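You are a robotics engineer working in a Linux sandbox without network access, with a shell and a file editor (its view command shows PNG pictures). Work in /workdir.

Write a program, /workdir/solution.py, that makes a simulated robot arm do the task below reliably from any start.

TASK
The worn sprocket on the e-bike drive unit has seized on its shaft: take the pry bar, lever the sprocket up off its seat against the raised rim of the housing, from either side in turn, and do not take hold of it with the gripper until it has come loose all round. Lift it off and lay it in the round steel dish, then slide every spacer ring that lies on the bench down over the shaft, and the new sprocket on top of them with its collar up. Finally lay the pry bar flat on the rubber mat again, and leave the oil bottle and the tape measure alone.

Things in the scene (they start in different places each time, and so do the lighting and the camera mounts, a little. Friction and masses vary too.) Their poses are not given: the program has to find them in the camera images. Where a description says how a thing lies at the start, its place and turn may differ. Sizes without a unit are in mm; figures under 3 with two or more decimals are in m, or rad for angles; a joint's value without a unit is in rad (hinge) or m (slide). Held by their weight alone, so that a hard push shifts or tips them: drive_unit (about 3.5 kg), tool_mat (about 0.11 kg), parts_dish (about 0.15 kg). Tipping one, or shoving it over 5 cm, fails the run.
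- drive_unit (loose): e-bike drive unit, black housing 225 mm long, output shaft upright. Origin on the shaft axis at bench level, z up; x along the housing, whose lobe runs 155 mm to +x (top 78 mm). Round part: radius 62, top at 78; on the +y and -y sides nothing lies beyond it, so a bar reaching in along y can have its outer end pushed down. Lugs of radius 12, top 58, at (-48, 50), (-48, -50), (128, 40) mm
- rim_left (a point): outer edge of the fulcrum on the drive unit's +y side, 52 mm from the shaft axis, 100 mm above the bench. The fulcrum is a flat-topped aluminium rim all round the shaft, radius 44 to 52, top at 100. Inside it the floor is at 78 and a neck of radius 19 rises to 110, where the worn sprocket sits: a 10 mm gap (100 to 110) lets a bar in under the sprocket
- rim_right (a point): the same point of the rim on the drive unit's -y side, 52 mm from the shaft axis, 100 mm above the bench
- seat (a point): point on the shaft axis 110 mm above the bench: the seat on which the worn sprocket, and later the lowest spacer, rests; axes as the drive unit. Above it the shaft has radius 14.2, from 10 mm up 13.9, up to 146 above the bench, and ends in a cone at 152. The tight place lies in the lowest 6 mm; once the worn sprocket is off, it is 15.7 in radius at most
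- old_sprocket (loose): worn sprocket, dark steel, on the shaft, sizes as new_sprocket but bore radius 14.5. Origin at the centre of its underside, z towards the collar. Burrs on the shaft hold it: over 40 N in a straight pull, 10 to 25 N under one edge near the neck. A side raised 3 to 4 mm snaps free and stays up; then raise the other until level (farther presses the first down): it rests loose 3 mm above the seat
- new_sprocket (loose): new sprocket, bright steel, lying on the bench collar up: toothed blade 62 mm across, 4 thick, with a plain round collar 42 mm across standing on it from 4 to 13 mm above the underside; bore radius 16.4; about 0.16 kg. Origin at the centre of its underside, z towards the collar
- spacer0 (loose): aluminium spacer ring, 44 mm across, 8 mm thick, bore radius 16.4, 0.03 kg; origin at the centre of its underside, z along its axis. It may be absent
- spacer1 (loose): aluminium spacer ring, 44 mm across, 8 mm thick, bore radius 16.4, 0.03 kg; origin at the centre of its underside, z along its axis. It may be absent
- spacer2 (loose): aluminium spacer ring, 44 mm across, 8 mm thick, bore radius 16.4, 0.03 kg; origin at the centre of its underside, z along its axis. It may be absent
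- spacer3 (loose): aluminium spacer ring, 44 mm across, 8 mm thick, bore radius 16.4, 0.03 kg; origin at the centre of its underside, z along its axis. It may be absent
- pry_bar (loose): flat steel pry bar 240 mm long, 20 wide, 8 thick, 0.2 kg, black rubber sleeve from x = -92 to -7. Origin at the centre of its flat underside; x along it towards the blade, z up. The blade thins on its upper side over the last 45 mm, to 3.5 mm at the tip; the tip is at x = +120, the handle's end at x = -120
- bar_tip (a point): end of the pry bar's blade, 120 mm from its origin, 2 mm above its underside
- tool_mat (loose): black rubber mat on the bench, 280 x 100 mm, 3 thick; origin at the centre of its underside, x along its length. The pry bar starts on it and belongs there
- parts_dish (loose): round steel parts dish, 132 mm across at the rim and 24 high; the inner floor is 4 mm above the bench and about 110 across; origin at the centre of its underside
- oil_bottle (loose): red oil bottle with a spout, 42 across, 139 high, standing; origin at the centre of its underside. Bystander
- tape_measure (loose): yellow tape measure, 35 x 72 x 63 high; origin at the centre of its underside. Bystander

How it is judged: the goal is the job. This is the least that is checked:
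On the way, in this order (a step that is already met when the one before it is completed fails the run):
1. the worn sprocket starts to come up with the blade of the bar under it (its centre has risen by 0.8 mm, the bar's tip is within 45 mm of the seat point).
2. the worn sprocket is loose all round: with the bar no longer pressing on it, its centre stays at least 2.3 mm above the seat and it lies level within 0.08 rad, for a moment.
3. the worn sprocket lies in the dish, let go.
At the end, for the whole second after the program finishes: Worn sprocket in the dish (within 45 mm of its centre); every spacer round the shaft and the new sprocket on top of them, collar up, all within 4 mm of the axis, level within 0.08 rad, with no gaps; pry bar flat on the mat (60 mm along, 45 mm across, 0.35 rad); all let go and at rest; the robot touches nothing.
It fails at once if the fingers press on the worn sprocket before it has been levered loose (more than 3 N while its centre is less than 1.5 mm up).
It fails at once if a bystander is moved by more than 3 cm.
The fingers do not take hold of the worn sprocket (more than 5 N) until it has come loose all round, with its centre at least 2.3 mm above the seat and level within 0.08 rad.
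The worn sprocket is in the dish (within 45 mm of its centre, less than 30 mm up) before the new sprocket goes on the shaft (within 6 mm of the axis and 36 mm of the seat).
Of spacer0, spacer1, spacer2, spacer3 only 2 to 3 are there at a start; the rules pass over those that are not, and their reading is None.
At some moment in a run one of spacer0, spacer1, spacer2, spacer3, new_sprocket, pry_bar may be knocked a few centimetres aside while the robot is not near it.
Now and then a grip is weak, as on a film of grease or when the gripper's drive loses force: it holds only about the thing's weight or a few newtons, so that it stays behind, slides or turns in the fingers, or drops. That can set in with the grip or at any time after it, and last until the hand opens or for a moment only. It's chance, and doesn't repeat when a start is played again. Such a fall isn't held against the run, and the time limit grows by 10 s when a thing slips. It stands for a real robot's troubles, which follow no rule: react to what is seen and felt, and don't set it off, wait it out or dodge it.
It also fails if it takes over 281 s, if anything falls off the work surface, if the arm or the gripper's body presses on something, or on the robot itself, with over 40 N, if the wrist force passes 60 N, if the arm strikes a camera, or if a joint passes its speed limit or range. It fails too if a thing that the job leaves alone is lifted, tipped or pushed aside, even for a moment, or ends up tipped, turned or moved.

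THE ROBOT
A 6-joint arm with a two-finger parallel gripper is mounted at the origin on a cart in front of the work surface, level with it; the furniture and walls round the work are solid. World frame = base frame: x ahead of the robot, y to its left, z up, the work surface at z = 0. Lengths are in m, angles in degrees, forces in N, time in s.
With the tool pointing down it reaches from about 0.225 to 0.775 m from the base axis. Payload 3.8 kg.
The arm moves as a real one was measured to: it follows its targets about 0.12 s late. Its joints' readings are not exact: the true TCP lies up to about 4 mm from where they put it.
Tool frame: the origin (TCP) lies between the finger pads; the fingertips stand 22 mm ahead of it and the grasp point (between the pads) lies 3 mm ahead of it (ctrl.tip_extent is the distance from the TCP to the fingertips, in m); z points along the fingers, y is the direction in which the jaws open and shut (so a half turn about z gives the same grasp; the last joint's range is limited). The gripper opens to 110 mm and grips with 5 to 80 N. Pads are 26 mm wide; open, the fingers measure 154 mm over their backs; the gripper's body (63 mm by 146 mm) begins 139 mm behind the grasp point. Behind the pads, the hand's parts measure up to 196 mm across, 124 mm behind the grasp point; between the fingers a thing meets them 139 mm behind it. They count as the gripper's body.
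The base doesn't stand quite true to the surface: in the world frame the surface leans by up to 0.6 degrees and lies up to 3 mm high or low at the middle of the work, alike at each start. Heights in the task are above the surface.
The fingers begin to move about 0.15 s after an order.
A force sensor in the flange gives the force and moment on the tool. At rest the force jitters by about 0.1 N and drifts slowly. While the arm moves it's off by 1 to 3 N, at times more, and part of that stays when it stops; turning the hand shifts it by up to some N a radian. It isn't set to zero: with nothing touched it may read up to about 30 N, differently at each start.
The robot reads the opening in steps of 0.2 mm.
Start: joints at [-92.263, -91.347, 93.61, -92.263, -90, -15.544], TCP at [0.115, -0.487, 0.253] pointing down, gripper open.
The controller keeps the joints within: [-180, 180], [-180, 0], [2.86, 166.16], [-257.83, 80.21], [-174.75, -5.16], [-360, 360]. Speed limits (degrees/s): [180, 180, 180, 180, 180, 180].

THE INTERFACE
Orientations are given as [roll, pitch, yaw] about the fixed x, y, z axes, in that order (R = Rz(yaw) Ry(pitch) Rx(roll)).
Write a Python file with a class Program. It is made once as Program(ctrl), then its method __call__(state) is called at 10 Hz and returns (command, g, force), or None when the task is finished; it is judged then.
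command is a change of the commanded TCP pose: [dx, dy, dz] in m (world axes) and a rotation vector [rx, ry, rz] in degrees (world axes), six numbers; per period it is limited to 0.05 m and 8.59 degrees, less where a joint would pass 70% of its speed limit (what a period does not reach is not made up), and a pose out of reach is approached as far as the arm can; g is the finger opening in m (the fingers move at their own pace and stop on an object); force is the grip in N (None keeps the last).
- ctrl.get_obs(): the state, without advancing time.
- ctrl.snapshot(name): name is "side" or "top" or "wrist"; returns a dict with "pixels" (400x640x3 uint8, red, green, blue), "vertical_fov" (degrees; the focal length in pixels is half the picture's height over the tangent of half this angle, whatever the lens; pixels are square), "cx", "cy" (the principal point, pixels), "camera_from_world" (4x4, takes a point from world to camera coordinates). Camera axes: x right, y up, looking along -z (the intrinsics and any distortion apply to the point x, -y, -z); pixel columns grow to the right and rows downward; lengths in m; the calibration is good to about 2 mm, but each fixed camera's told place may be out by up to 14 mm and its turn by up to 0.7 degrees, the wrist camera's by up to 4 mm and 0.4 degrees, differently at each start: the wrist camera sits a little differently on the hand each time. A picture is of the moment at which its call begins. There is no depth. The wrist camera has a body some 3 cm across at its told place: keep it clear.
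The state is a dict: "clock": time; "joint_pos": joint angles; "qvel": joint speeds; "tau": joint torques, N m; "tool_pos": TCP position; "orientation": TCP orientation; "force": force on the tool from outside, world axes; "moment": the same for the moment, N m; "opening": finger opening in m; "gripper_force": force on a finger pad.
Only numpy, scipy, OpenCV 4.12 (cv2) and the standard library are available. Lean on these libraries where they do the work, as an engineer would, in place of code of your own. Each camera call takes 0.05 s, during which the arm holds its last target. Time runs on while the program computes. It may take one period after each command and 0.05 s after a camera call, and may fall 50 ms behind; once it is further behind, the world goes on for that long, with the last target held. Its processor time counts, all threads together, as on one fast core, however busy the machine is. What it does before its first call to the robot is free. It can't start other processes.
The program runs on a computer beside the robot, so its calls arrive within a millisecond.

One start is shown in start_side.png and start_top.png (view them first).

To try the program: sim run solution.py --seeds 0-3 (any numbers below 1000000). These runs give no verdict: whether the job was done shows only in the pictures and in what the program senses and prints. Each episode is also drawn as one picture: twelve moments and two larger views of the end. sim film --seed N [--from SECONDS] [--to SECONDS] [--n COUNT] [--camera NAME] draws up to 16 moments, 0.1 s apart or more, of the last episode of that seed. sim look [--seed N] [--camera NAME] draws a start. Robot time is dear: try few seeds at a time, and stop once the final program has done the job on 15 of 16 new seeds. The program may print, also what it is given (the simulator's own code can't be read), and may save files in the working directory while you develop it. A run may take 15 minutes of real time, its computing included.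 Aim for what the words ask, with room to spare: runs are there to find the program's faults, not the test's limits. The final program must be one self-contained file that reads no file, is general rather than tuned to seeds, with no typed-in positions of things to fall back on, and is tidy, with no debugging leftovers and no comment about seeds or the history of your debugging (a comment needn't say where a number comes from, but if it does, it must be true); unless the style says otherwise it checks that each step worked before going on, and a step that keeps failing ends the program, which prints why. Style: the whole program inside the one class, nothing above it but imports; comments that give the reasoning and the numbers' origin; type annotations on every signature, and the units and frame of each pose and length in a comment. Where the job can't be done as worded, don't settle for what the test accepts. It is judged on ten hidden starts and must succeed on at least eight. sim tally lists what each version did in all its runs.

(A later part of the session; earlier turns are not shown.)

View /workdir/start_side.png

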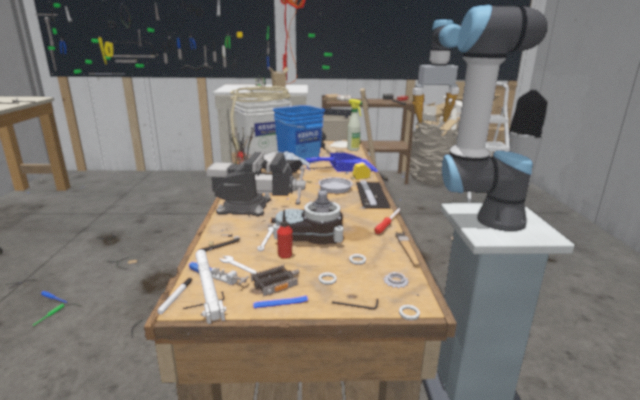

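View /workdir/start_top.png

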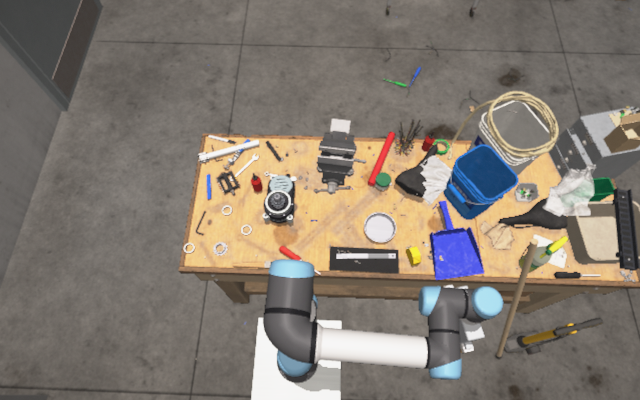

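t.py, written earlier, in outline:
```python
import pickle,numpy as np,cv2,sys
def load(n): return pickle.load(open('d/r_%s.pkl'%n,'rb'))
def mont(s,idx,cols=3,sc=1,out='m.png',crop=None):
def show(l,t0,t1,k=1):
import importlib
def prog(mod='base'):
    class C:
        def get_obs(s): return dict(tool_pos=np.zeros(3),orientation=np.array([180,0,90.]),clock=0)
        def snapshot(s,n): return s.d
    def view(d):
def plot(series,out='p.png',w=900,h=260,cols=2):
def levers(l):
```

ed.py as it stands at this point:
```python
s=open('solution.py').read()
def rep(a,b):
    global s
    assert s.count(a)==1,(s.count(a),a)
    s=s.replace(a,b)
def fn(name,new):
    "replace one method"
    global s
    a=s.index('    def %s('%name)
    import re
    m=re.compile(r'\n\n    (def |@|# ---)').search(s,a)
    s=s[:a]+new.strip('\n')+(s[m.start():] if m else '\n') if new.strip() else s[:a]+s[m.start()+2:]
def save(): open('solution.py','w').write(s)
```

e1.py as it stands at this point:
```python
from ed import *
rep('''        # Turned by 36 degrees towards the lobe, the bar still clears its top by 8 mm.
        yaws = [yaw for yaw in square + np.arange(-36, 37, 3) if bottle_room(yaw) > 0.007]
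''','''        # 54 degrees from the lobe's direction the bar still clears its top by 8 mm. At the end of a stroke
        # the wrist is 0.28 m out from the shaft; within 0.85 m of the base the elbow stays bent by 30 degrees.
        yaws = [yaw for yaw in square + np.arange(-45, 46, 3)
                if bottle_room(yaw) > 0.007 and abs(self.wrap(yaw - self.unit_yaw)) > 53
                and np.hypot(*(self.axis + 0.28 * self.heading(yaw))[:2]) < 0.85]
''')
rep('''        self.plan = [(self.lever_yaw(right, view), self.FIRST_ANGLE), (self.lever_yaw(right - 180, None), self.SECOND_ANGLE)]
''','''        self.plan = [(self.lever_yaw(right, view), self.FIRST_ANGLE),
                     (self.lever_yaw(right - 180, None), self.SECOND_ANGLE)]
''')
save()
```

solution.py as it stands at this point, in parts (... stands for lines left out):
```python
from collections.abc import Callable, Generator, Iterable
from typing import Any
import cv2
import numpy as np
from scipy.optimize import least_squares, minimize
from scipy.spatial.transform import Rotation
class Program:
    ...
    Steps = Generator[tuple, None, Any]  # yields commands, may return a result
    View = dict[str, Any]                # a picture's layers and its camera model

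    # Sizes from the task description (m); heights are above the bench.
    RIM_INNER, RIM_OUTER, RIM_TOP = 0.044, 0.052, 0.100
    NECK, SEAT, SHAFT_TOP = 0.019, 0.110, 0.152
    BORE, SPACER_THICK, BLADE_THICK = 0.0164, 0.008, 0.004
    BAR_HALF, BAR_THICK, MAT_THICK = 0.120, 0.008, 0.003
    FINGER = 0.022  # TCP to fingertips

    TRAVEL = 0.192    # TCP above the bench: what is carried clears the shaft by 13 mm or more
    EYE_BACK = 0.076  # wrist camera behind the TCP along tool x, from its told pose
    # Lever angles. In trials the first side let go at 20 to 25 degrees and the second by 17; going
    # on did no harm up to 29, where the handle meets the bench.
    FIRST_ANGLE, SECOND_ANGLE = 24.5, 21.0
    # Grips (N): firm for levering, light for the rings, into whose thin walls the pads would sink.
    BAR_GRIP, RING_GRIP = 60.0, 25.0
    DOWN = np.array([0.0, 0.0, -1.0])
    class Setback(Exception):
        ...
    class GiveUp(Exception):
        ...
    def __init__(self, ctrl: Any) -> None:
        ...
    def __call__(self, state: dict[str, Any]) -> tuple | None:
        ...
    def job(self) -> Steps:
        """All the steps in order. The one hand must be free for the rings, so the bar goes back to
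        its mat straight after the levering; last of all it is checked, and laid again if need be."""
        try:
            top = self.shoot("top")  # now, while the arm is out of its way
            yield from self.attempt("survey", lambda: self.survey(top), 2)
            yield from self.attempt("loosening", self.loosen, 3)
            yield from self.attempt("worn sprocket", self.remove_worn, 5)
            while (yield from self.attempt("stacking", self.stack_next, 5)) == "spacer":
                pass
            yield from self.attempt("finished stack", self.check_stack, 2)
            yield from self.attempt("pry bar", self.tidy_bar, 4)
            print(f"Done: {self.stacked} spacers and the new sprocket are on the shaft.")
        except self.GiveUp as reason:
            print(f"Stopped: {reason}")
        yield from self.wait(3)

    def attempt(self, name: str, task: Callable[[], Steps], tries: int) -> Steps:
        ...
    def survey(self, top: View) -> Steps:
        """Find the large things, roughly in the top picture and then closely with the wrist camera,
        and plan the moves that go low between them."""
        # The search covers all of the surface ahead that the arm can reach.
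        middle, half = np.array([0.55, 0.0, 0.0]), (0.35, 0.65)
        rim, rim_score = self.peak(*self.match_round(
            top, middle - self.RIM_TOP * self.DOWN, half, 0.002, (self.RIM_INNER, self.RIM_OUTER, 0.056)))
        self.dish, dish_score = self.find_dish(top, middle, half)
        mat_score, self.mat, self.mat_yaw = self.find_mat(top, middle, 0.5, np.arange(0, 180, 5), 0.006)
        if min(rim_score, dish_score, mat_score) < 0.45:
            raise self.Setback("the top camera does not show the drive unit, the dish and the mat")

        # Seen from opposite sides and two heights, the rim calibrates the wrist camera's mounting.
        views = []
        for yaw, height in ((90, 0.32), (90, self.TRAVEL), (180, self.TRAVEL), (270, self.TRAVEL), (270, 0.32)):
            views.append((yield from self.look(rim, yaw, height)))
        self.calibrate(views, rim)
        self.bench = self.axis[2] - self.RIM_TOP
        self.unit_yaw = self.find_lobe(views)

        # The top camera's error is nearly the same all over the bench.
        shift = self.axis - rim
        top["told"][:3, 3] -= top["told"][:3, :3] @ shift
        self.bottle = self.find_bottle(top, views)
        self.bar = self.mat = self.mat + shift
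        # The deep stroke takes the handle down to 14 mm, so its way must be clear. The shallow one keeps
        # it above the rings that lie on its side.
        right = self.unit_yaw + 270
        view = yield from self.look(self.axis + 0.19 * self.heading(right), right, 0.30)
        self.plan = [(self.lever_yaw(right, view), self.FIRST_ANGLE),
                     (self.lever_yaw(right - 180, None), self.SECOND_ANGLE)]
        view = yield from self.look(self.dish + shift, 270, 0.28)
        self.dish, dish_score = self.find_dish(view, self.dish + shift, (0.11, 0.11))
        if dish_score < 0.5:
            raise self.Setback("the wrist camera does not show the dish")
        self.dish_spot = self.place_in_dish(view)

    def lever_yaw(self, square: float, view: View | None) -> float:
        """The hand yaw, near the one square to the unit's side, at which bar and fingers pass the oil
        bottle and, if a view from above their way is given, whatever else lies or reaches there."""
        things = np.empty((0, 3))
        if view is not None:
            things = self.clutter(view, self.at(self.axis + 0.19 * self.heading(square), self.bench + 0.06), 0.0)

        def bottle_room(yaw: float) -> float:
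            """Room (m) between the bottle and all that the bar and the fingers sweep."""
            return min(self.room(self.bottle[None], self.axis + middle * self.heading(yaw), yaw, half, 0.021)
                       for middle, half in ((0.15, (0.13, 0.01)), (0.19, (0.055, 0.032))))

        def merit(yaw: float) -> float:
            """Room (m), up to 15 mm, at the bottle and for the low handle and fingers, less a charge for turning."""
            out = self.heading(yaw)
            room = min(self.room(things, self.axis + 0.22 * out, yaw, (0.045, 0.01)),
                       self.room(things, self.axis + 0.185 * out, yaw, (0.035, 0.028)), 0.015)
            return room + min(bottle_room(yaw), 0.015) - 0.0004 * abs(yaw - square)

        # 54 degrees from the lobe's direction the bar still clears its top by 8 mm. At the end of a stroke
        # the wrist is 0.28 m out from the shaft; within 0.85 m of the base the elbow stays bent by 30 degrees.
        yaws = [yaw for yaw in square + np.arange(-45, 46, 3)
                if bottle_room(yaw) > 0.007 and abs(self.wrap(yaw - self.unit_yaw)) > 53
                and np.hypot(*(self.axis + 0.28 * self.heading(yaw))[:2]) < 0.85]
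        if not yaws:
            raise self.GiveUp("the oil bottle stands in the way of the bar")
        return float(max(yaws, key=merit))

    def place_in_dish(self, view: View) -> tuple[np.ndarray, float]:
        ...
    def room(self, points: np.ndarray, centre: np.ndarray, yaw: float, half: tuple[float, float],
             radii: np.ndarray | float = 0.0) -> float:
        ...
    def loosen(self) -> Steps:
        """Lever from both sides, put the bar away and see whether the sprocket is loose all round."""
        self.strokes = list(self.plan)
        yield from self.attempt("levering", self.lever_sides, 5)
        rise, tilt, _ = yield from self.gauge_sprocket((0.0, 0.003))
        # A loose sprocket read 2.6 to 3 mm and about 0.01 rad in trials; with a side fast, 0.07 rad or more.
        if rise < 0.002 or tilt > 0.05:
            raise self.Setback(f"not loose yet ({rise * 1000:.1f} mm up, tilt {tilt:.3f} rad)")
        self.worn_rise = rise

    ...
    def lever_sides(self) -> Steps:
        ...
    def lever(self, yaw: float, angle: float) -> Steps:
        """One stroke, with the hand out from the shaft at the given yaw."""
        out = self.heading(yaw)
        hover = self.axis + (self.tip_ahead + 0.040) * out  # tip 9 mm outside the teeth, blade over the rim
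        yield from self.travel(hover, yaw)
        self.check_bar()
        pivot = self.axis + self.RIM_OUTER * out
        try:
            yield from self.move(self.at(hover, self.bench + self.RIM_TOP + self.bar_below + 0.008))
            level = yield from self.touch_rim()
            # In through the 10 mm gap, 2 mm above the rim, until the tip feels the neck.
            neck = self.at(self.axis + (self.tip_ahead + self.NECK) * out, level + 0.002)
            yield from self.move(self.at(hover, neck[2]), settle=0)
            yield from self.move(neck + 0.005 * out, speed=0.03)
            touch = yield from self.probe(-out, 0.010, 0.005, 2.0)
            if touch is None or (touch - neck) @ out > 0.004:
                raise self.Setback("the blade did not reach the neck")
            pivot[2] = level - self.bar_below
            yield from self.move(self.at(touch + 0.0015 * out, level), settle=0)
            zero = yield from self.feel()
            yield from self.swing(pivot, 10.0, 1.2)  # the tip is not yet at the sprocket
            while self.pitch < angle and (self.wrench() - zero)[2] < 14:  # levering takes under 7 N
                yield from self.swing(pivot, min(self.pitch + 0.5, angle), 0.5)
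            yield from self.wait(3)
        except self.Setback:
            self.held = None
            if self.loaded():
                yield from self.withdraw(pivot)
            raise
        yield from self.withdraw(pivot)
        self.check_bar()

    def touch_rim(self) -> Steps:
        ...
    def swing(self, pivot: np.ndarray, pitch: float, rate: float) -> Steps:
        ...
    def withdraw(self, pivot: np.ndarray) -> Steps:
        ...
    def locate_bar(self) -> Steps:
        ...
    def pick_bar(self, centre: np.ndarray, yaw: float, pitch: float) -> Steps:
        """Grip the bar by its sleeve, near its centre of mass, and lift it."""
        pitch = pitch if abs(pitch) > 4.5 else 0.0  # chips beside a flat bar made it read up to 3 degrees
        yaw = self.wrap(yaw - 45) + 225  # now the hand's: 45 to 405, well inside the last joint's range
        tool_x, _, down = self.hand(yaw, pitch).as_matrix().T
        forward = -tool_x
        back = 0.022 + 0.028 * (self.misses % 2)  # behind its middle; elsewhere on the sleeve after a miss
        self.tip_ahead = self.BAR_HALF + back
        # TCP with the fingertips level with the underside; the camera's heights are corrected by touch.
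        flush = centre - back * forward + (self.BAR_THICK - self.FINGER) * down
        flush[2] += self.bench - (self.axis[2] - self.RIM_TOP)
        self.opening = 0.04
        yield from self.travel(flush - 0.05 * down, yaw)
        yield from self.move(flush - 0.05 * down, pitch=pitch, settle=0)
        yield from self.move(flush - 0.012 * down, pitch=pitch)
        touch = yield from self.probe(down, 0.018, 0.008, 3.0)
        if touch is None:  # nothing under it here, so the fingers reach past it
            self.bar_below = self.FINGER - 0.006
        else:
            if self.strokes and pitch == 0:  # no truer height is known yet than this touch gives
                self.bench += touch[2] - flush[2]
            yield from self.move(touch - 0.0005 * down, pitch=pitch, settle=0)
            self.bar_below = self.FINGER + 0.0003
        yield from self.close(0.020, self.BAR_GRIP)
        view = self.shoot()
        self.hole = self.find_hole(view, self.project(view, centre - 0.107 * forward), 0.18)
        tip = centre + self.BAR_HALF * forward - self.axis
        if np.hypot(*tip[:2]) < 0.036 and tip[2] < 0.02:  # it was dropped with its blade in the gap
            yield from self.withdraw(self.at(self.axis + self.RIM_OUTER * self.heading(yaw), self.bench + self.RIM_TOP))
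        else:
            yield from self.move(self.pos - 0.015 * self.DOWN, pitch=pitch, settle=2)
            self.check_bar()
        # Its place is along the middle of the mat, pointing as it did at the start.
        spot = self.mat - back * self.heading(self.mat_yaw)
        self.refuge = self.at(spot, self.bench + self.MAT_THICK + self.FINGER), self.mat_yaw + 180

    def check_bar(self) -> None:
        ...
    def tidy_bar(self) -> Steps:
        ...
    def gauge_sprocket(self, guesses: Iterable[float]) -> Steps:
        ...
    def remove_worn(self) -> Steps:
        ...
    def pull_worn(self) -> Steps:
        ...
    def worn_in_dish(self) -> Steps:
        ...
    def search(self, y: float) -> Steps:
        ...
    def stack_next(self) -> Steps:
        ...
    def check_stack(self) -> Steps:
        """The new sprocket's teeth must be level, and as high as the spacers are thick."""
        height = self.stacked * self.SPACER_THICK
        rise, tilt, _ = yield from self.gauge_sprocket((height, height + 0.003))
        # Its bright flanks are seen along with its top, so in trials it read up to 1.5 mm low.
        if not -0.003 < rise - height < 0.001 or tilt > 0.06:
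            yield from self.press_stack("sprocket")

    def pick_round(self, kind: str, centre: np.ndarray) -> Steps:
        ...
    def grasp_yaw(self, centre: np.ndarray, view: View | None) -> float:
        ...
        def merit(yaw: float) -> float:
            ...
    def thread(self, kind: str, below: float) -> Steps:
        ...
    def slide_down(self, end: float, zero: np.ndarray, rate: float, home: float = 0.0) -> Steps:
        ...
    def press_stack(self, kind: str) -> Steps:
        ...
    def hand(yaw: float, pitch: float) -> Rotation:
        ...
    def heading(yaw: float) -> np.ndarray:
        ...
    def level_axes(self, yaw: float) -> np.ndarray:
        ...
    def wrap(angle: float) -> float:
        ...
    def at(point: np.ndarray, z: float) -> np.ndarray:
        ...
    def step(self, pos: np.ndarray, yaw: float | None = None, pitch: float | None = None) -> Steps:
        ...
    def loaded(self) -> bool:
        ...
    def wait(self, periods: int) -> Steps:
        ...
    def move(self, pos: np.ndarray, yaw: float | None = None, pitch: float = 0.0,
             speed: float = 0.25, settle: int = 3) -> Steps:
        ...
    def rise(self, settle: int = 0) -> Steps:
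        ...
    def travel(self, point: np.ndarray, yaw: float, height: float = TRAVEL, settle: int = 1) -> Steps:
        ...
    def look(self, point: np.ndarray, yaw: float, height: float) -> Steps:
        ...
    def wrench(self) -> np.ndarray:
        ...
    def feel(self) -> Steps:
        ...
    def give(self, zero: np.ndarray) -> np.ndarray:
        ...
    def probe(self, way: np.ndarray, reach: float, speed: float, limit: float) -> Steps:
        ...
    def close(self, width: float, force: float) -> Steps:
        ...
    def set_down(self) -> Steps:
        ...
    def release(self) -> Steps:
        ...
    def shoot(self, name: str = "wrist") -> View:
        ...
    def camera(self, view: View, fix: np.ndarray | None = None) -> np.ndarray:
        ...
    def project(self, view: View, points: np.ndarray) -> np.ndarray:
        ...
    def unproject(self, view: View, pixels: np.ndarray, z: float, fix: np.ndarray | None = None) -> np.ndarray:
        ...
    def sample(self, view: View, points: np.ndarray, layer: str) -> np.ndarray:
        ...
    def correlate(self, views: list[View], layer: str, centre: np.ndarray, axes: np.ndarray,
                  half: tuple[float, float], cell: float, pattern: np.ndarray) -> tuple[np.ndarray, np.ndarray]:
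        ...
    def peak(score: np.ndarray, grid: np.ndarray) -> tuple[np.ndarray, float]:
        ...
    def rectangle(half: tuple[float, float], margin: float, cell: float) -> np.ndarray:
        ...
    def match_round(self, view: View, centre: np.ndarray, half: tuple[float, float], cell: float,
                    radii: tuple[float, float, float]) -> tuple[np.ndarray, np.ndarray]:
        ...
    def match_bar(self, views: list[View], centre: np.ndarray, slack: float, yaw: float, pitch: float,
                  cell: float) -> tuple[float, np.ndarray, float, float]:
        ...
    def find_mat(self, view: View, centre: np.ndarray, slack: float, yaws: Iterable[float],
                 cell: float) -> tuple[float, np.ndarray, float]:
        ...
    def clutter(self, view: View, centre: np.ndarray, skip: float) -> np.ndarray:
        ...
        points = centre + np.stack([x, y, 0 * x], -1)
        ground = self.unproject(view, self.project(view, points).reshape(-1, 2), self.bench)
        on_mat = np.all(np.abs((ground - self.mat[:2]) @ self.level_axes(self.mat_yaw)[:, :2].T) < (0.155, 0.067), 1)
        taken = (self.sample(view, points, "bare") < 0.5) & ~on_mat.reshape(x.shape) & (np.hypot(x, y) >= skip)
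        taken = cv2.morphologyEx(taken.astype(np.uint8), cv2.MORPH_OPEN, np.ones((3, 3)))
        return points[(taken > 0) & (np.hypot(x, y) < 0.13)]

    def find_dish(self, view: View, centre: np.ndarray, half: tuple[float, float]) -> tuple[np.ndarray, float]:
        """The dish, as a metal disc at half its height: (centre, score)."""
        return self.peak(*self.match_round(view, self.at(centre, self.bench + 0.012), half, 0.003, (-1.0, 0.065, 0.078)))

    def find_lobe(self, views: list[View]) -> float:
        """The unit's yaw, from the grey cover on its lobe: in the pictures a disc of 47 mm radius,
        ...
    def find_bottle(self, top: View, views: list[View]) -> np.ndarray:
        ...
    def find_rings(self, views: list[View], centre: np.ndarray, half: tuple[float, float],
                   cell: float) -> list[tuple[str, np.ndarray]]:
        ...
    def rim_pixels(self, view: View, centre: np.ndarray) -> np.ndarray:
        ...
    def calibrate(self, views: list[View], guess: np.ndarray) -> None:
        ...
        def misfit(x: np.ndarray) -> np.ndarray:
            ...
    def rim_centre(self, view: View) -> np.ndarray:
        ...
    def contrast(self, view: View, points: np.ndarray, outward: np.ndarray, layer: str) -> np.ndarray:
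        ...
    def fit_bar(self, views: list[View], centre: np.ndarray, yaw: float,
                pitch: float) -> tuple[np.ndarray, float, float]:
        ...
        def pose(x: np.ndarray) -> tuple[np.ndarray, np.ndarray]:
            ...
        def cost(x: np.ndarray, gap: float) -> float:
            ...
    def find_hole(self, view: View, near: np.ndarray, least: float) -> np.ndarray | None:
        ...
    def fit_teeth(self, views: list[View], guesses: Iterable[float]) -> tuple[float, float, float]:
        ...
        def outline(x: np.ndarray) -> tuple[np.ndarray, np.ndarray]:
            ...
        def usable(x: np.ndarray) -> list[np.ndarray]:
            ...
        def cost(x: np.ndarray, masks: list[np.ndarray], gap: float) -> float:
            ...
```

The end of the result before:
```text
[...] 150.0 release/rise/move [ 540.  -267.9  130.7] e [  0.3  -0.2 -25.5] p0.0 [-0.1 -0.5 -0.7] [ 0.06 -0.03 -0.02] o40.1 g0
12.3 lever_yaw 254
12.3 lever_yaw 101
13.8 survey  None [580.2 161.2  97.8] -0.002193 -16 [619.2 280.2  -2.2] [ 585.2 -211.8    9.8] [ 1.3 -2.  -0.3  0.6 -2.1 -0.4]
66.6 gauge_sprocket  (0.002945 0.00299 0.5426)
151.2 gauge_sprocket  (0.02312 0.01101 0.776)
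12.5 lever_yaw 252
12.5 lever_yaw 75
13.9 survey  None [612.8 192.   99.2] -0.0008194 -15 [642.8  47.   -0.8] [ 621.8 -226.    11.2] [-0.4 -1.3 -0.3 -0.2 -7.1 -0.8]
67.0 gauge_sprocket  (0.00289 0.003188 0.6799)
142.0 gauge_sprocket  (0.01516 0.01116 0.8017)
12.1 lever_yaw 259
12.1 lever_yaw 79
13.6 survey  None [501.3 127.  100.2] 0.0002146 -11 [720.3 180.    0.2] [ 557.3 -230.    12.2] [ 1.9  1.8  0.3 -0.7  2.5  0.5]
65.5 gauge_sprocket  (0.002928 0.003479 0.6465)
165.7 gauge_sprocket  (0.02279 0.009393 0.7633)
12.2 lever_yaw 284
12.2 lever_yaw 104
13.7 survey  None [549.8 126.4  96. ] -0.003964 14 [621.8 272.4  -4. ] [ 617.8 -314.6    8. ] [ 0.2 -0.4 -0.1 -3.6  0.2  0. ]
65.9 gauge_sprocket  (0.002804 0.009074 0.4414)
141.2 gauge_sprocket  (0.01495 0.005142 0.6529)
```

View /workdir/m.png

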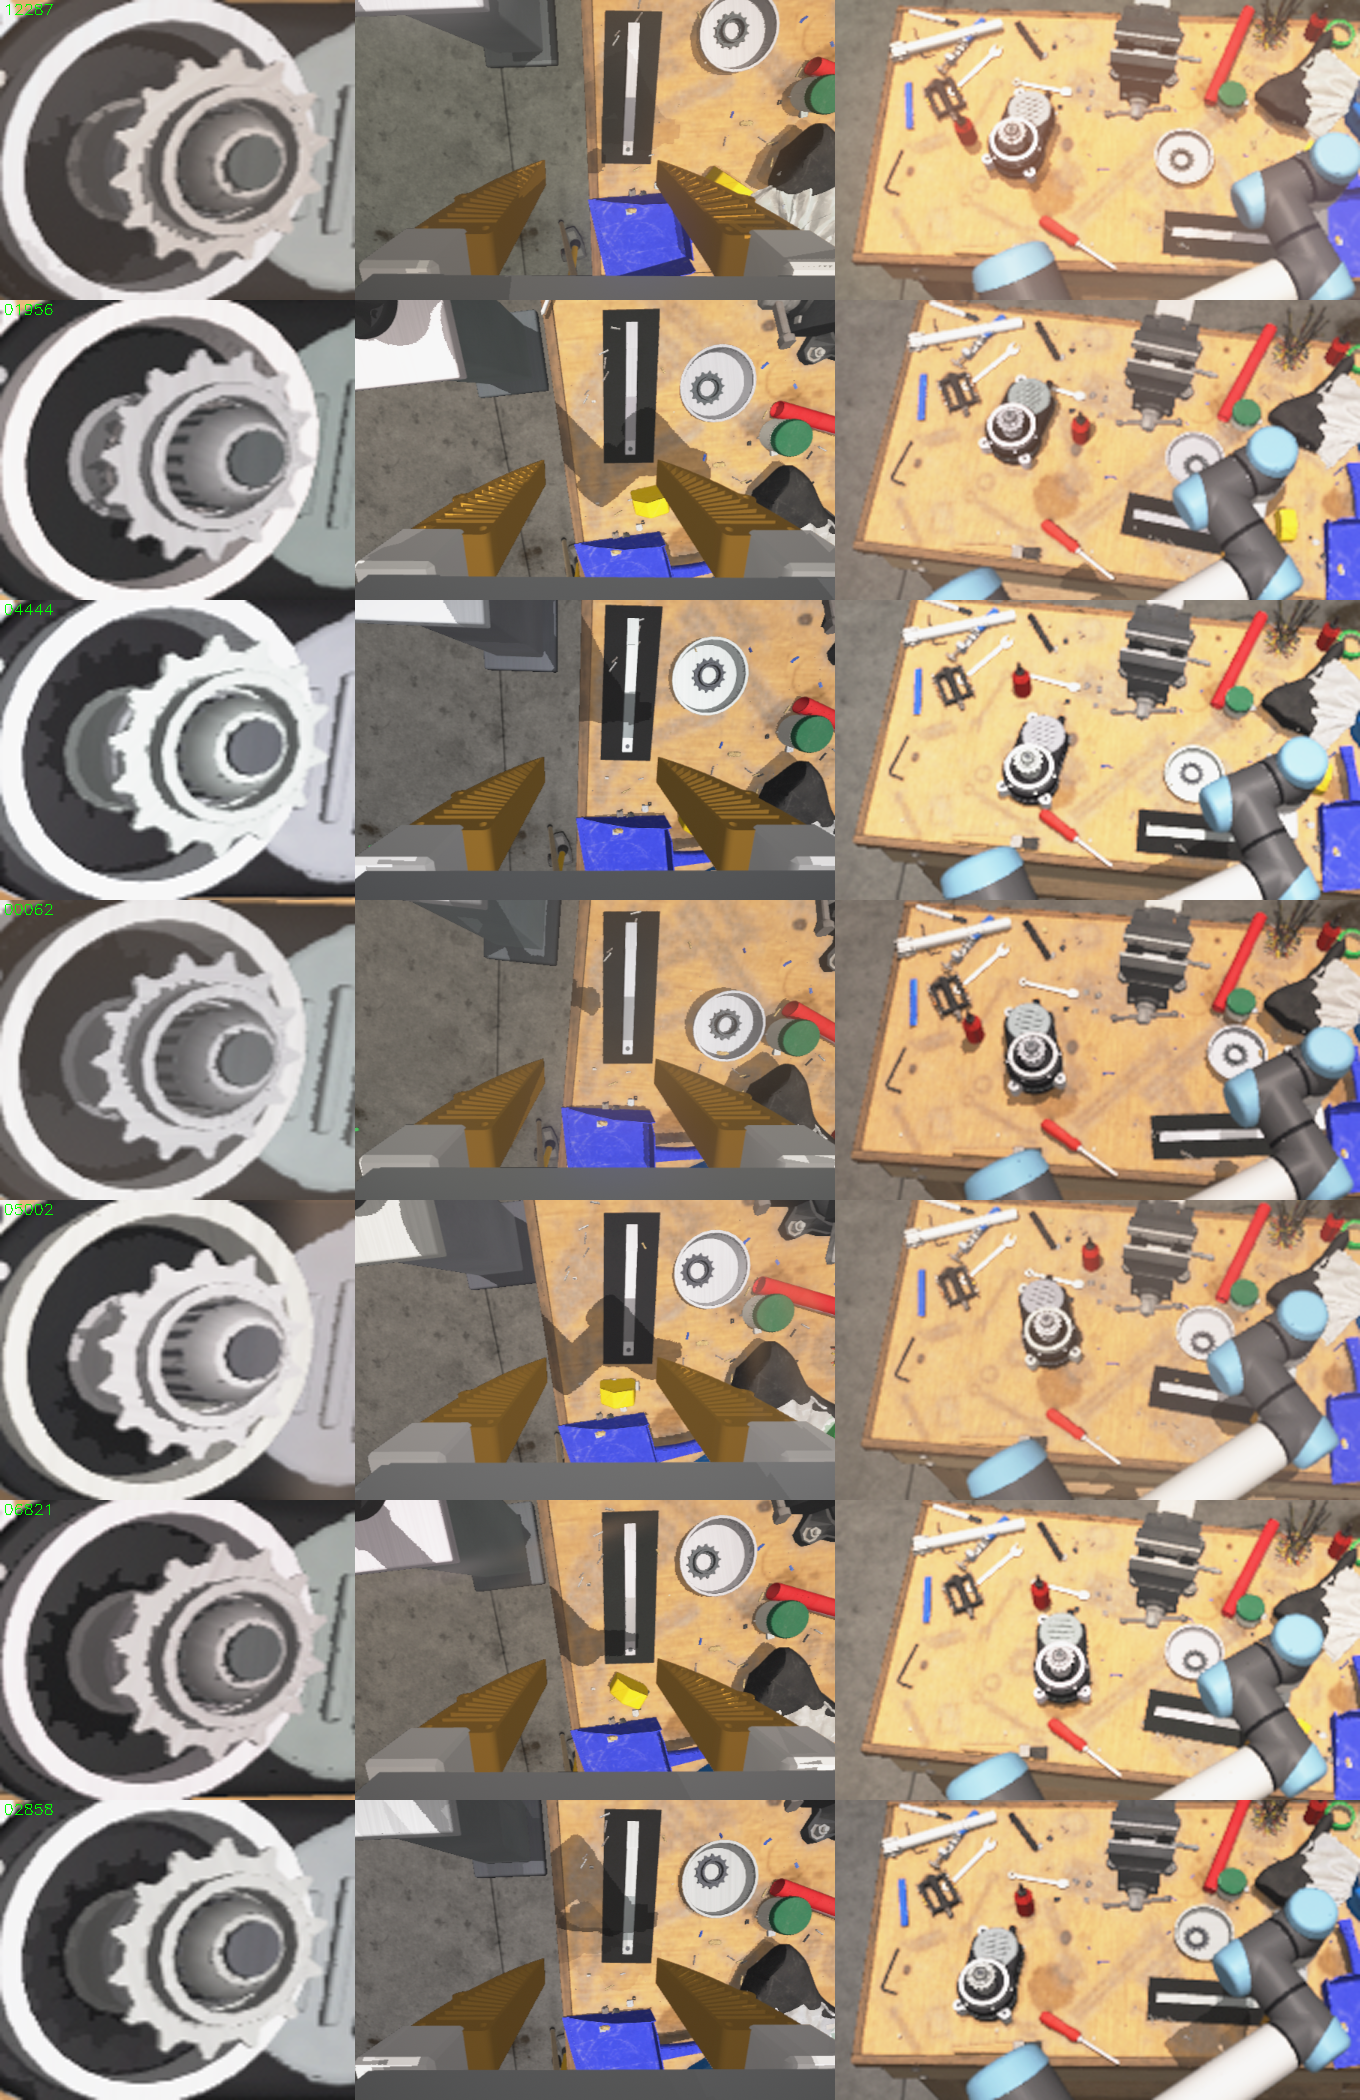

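```bash
cd /workdir && python3 -c "
from t import *
l,s=load('00062'); idx=[i for i,d in enumerate(s) if d['st']['clock']>142][:9]; mont(s,idx)"; grep -h -A1 -B1 locate_bar d/r_01956.txt | cut -c1-100
```

View /workdir/m.png

```text
15.3 find_mat (0.9299 [ 464.3 -217.7   -0.8] 85)
17.5 locate_bar  ([ 449.6 -223.1   10.8] 82.34 -0.4214)
22.2 probe  [ 446.7 -244.9   25.8]
--
144.6 find_mat (0.9054 [ 466.3 -217.9   -0.8] 85)
147.0 locate_bar  ([ 504.2 -248.3   11.7] 85.74 -1.188)
151.9 probe  [ 502.7 -270.3   25.6]
--
160.7 find_mat (0.9321 [ 464.3 -217.7   -0.8] 85)
162.9 locate_bar  ([ 466.2 -218.1   11.9] 84.98 -0.7011)
```

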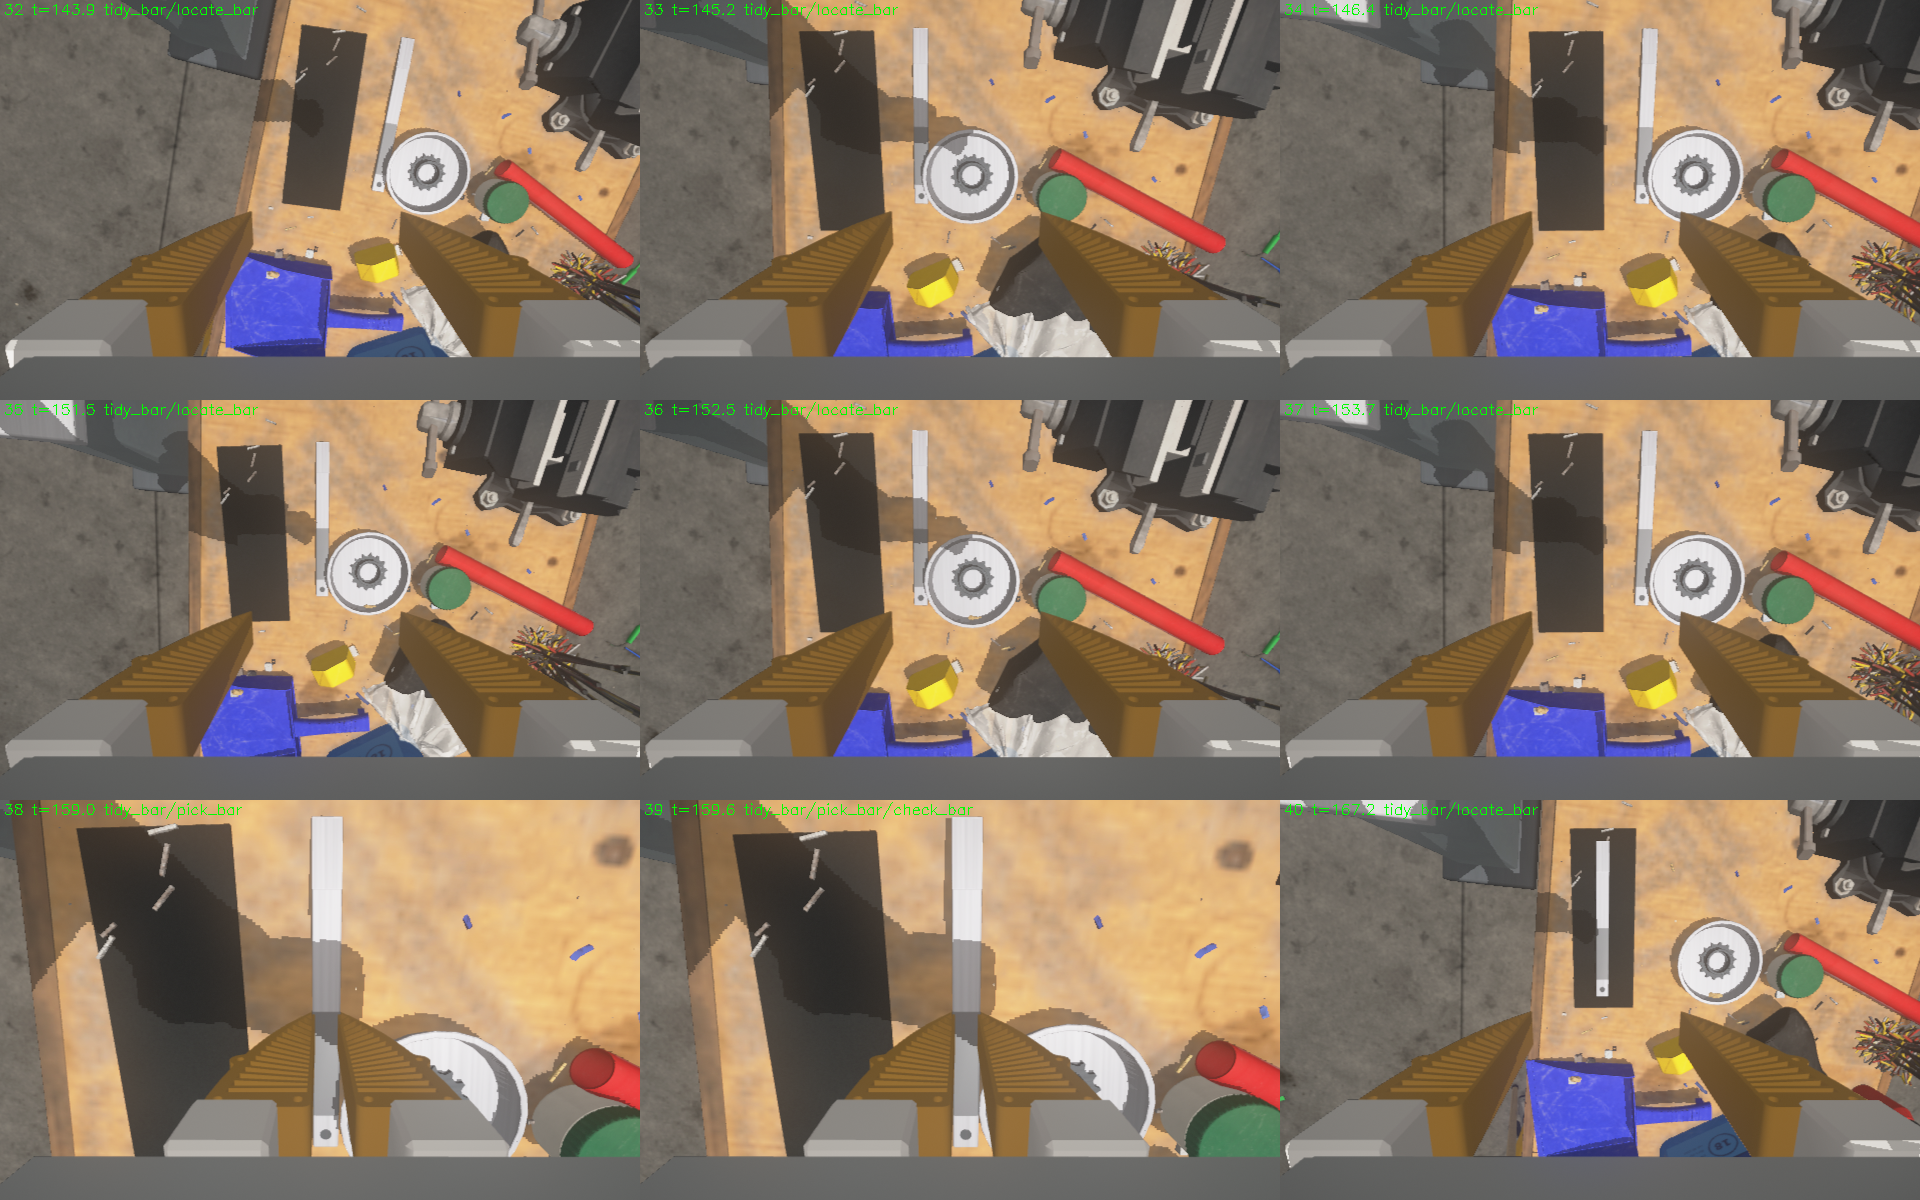

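```bash
cd /workdir && cat > e1.py <<'E'
from ed import *
rep('''        back = 0.022 + 0.028 * (self.misses % 2)  # behind its middle; elsewhere on the sleeve after a miss
''','''        # How far behind its middle, best first: elsewhere after a miss, or if it was knocked against the dish.
        backs = sorted((0.022, 0.05, 0.0, -0.02, 0.07, -0.04, -0.06), key=lambda option: -min(
            self.room(self.dish[None], centre - option * forward, yaw, (0.014, 0.03), self.DISH_RADIUS), 0.002))
        back = backs[self.misses % 2]
''')
rep('''        else:
            yield from self.move(self.pos - 0.015 * self.DOWN, pitch=pitch, settle=2)
            self.check_bar()
''','''        else:
            if pitch == 0 and self.room(self.dish[None], centre, yaw, (self.BAR_HALF, 0.01), self.DISH_RADIUS) < 0.002:
                away = self.at(centre - self.dish, 0.0)  # out from under the dish's flared rim
                yield from self.move(self.pos + 0.015 * away / np.linalg.norm(away) - 0.004 * self.DOWN, settle=0)
            yield from self.move(self.pos - 0.015 * self.DOWN, pitch=pitch, settle=2)
            self.check_bar()
''')
rep('''    BAR_HALF, BAR_THICK, MAT_THICK = 0.120, 0.008, 0.003
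''','''    BAR_HALF, BAR_THICK, MAT_THICK = 0.120, 0.008, 0.003
    DISH_RADIUS, BOTTLE_RADIUS = 0.066, 0.021
''')
rep('''            return min(self.room(self.bottle[None], self.axis + middle * self.heading(yaw), yaw, half, 0.021)
''','''            out = self.heading(yaw)
            return min(self.room(self.bottle[None], self.axis + middle * out, yaw, half, self.BOTTLE_RADIUS)
''')
rep('''                yield from self.wait(3)
                raise self.Setback("the hand ran into something")''','''                yield from self.wait(3)
                self.misses += 1
                raise self.Setback("the hand ran into something")''')
rep('''        for yaw, height in ((90, 0.32), (90, self.TRAVEL), (180, self.TRAVEL), (270, self.TRAVEL), (270, 0.32)):''','''        for yaw, height in ((90, 0.32), (90, self.TRAVEL), (180, self.TRAVEL), (270, self.TRAVEL), (270, 0.32)):''')
save()
E
python3 e1.py; awk 'length>120{print FILENAME":"NR": "length": "$0}' solution.py; python3 - <<'E'
import ast,re
s=open('/workdir/solution.py').read(); t=ast.parse(s)
for f in ast.walk(t):
    if isinstance(f,ast.FunctionDef):
        if f.returns is None or any(a.annotation is None and a.arg!='self' for a in f.args.args): print('annot',f.name)
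        if len(re.findall(r'\b%s\b'%f.name,s))<2 and not f.name.startswith('__'): print('unused',f.name)
        st={n.id for n in ast.walk(f) if isinstance(n,ast.Name) and isinstance(n.ctx,ast.Store)}; ld={n.id for n in ast.walk(f) if isinstance(n,ast.Name) and isinstance(n.ctx,ast.Load)}
        if st-ld-{'_'}: print('unusedvar',f.name,st-ld)
for n in set(re.findall(r'\b[A-Z][A-Z_]{3,}\b',s))|set(re.findall(r'self\.(\w+)',s)):
    if len(re.findall(r'\b%s\b'%n,s))<2: print('once',n)
E
wc -l solution.py
```

```text
solution.py:458: 121:         return np.median(np.minimum(bore, floor) - blade, 1).max() > 0.25  # in trials 0.08 when empty, else 0.45 or more
solution.py:888: 121:         return self.peak(*self.match_round(view, self.at(centre, self.bench + 0.012), half, 0.003, (-1.0, 0.065, 0.078)))
solution.py:897: 121:         return float(yaws[np.argmax(sum(np.minimum(self.sample(view, points, "metal"), 130).mean(1) for view in views))])
solution.py:938: 122:         centre, _ = self.peak(*self.match_round(view, centre, (0.1, 0.1), 0.001, (self.RIM_INNER, self.RIM_OUTER, 0.056)))
solution.py:1025: 124:             axes = (Rotation.from_rotvec([x[3] / 30, x[4] / 30, 0]) * Rotation.from_rotvec([0, 0, x[5] / 30])).as_matrix().T
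once MORPH_ELLIPSE
once MORPH_OPEN
once TM_CCOEFF_NORMED
once WARP_INVERSE_MAP
1050 solution.py
```

```bash
cd /workdir && cat > e1.py <<'E'
from ed import *
rep('''        return np.median(np.minimum(bore, floor) - blade, 1).max() > 0.25  # in trials 0.08 when empty, else 0.45 or more
''','''        darkness = np.median(np.minimum(bore, floor) - blade, 1).max()
        return darkness > 0.25  # measured: 0.08 when empty, else 0.45 or more
''')
rep('''        return self.peak(*self.match_round(view, self.at(centre, self.bench + 0.012), half, 0.003, (-1.0, 0.065, 0.078)))
''','''        radii = (-1.0, 0.065, 0.078)  # a ring with no hole
        return self.peak(*self.match_round(view, self.at(centre, self.bench + 0.012), half, 0.003, radii))
''')
rep('''        return float(yaws[np.argmax(sum(np.minimum(self.sample(view, points, "metal"), 130).mean(1) for view in views))])
''','''        greyness = sum(np.minimum(self.sample(view, points, "metal"), 130).mean(1) for view in views)
        return float(yaws[np.argmax(greyness)])
''')
rep('''        centre, _ = self.peak(*self.match_round(view, centre, (0.1, 0.1), 0.001, (self.RIM_INNER, self.RIM_OUTER, 0.056)))
''','''        centre, _ = self.find_rim(view, centre, (0.1, 0.1), 0.001)
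''')
rep('''        rim, rim_score = self.peak(*self.match_round(
            top, middle - self.RIM_TOP * self.DOWN, half, 0.002, (self.RIM_INNER, self.RIM_OUTER, 0.056)))
''','''        rim, rim_score = self.find_rim(top, self.at(middle, self.RIM_TOP), half, 0.002)
''')
rep('''    def find_dish(self''','''    def find_rim(self, view: View, centre: np.ndarray, half: tuple[float, float],
                 cell: float) -> tuple[np.ndarray, float]:
        """The rim's top, as a metal ring at the height of `centre`: (centre, score)."""
        return self.peak(*self.match_round(view, centre, half, cell, (self.RIM_INNER, self.RIM_OUTER, 0.056)))

    def find_dish(self''')
rep('''            axes = (Rotation.from_rotvec([x[3] / 30, x[4] / 30, 0]) * Rotation.from_rotvec([0, 0, x[5] / 30])).as_matrix().T
''','''            tilt, spin = Rotation.from_rotvec([x[3] / 30, x[4] / 30, 0]), Rotation.from_rotvec([0, 0, x[5] / 30])
            axes = (tilt * spin).as_matrix().T
''')
rep('''        # 54 degrees from the lobe's direction the bar still clears its top by 8 mm. At the end of a stroke
        # the wrist is 0.28 m out from the shaft; within 0.85 m of the base the elbow stays bent by 30 degrees.
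''','''        # At 54 degrees from the lobe's direction the bar still clears its top by 8 mm. A stroke ends with the
        # wrist about 0.28 m out from the shaft; within 0.85 m of the base the elbow keeps a 25 degree bend.
''')
rep("A loose sprocket read 2.6 to 3 mm and about 0.01 rad in trials; with a side fast, 0.07 rad or more.","Measured: a loose sprocket reads 2.6 to 3.1 mm and about 0.01 rad; with a side fast, 0.07 rad or more.")
rep("# chips beside a flat bar made it read up to 3 degrees","# chips beside a flat bar can make it read 3 degrees")
rep("so in trials it read up to 1.5 mm low.","so it reads low: by up to 1.5 mm, measured.")
save()
E
python3 e1.py; awk 'length>120' solution.py; cp solution.py final1.py; sim run solution.py --seeds 129,500,501,502 2>&1 | tail -60
```

```text
seed 129: ran (165.62 s, 1.67 s of it while the program computed)
  peaks (forces smoothed over 0.04 s; joint_speed as a share of its limit): {'wrist_N': 23.77, 'joint_speed': 0.62}
  printed:
    Done: 2 spacers and the new sprocket are on the shaft.
seed 500: ran (147.99 s, 1.24 s of it while the program computed)
  peaks (forces smoothed over 0.04 s; joint_speed as a share of its limit): {'wrist_N': 18.55, 'joint_speed': 0.59}
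  printed:
    Done: 2 spacers and the new sprocket are on the shaft.
seed 501: ran (149.34 s, 1.29 s of it while the program computed)
  peaks (forces smoothed over 0.04 s; joint_speed as a share of its limit): {'wrist_N': 16.32, 'joint_speed': 0.59}
  printed:
    Done: 2 spacers and the new sprocket are on the shaft.
seed 502: ran (156.9 s, 1.35 s of it while the program computed)
  peaks (forces smoothed over 0.04 s; joint_speed as a share of its limit): {'wrist_N': 14.7, 'joint_speed': 0.62}
  printed:
    Done: 3 spacers and the new sprocket are on the shaft.
seed 129 drawn, picture: /workdir/pics/film_37_129.png
seed 500 drawn, picture: /workdir/pics/film_37_500.png
seed 501 drawn, picture: /workdir/pics/film_37_501.png
seed 502 drawn, picture: /workdir/pics/film_37_502.png
4 run
```

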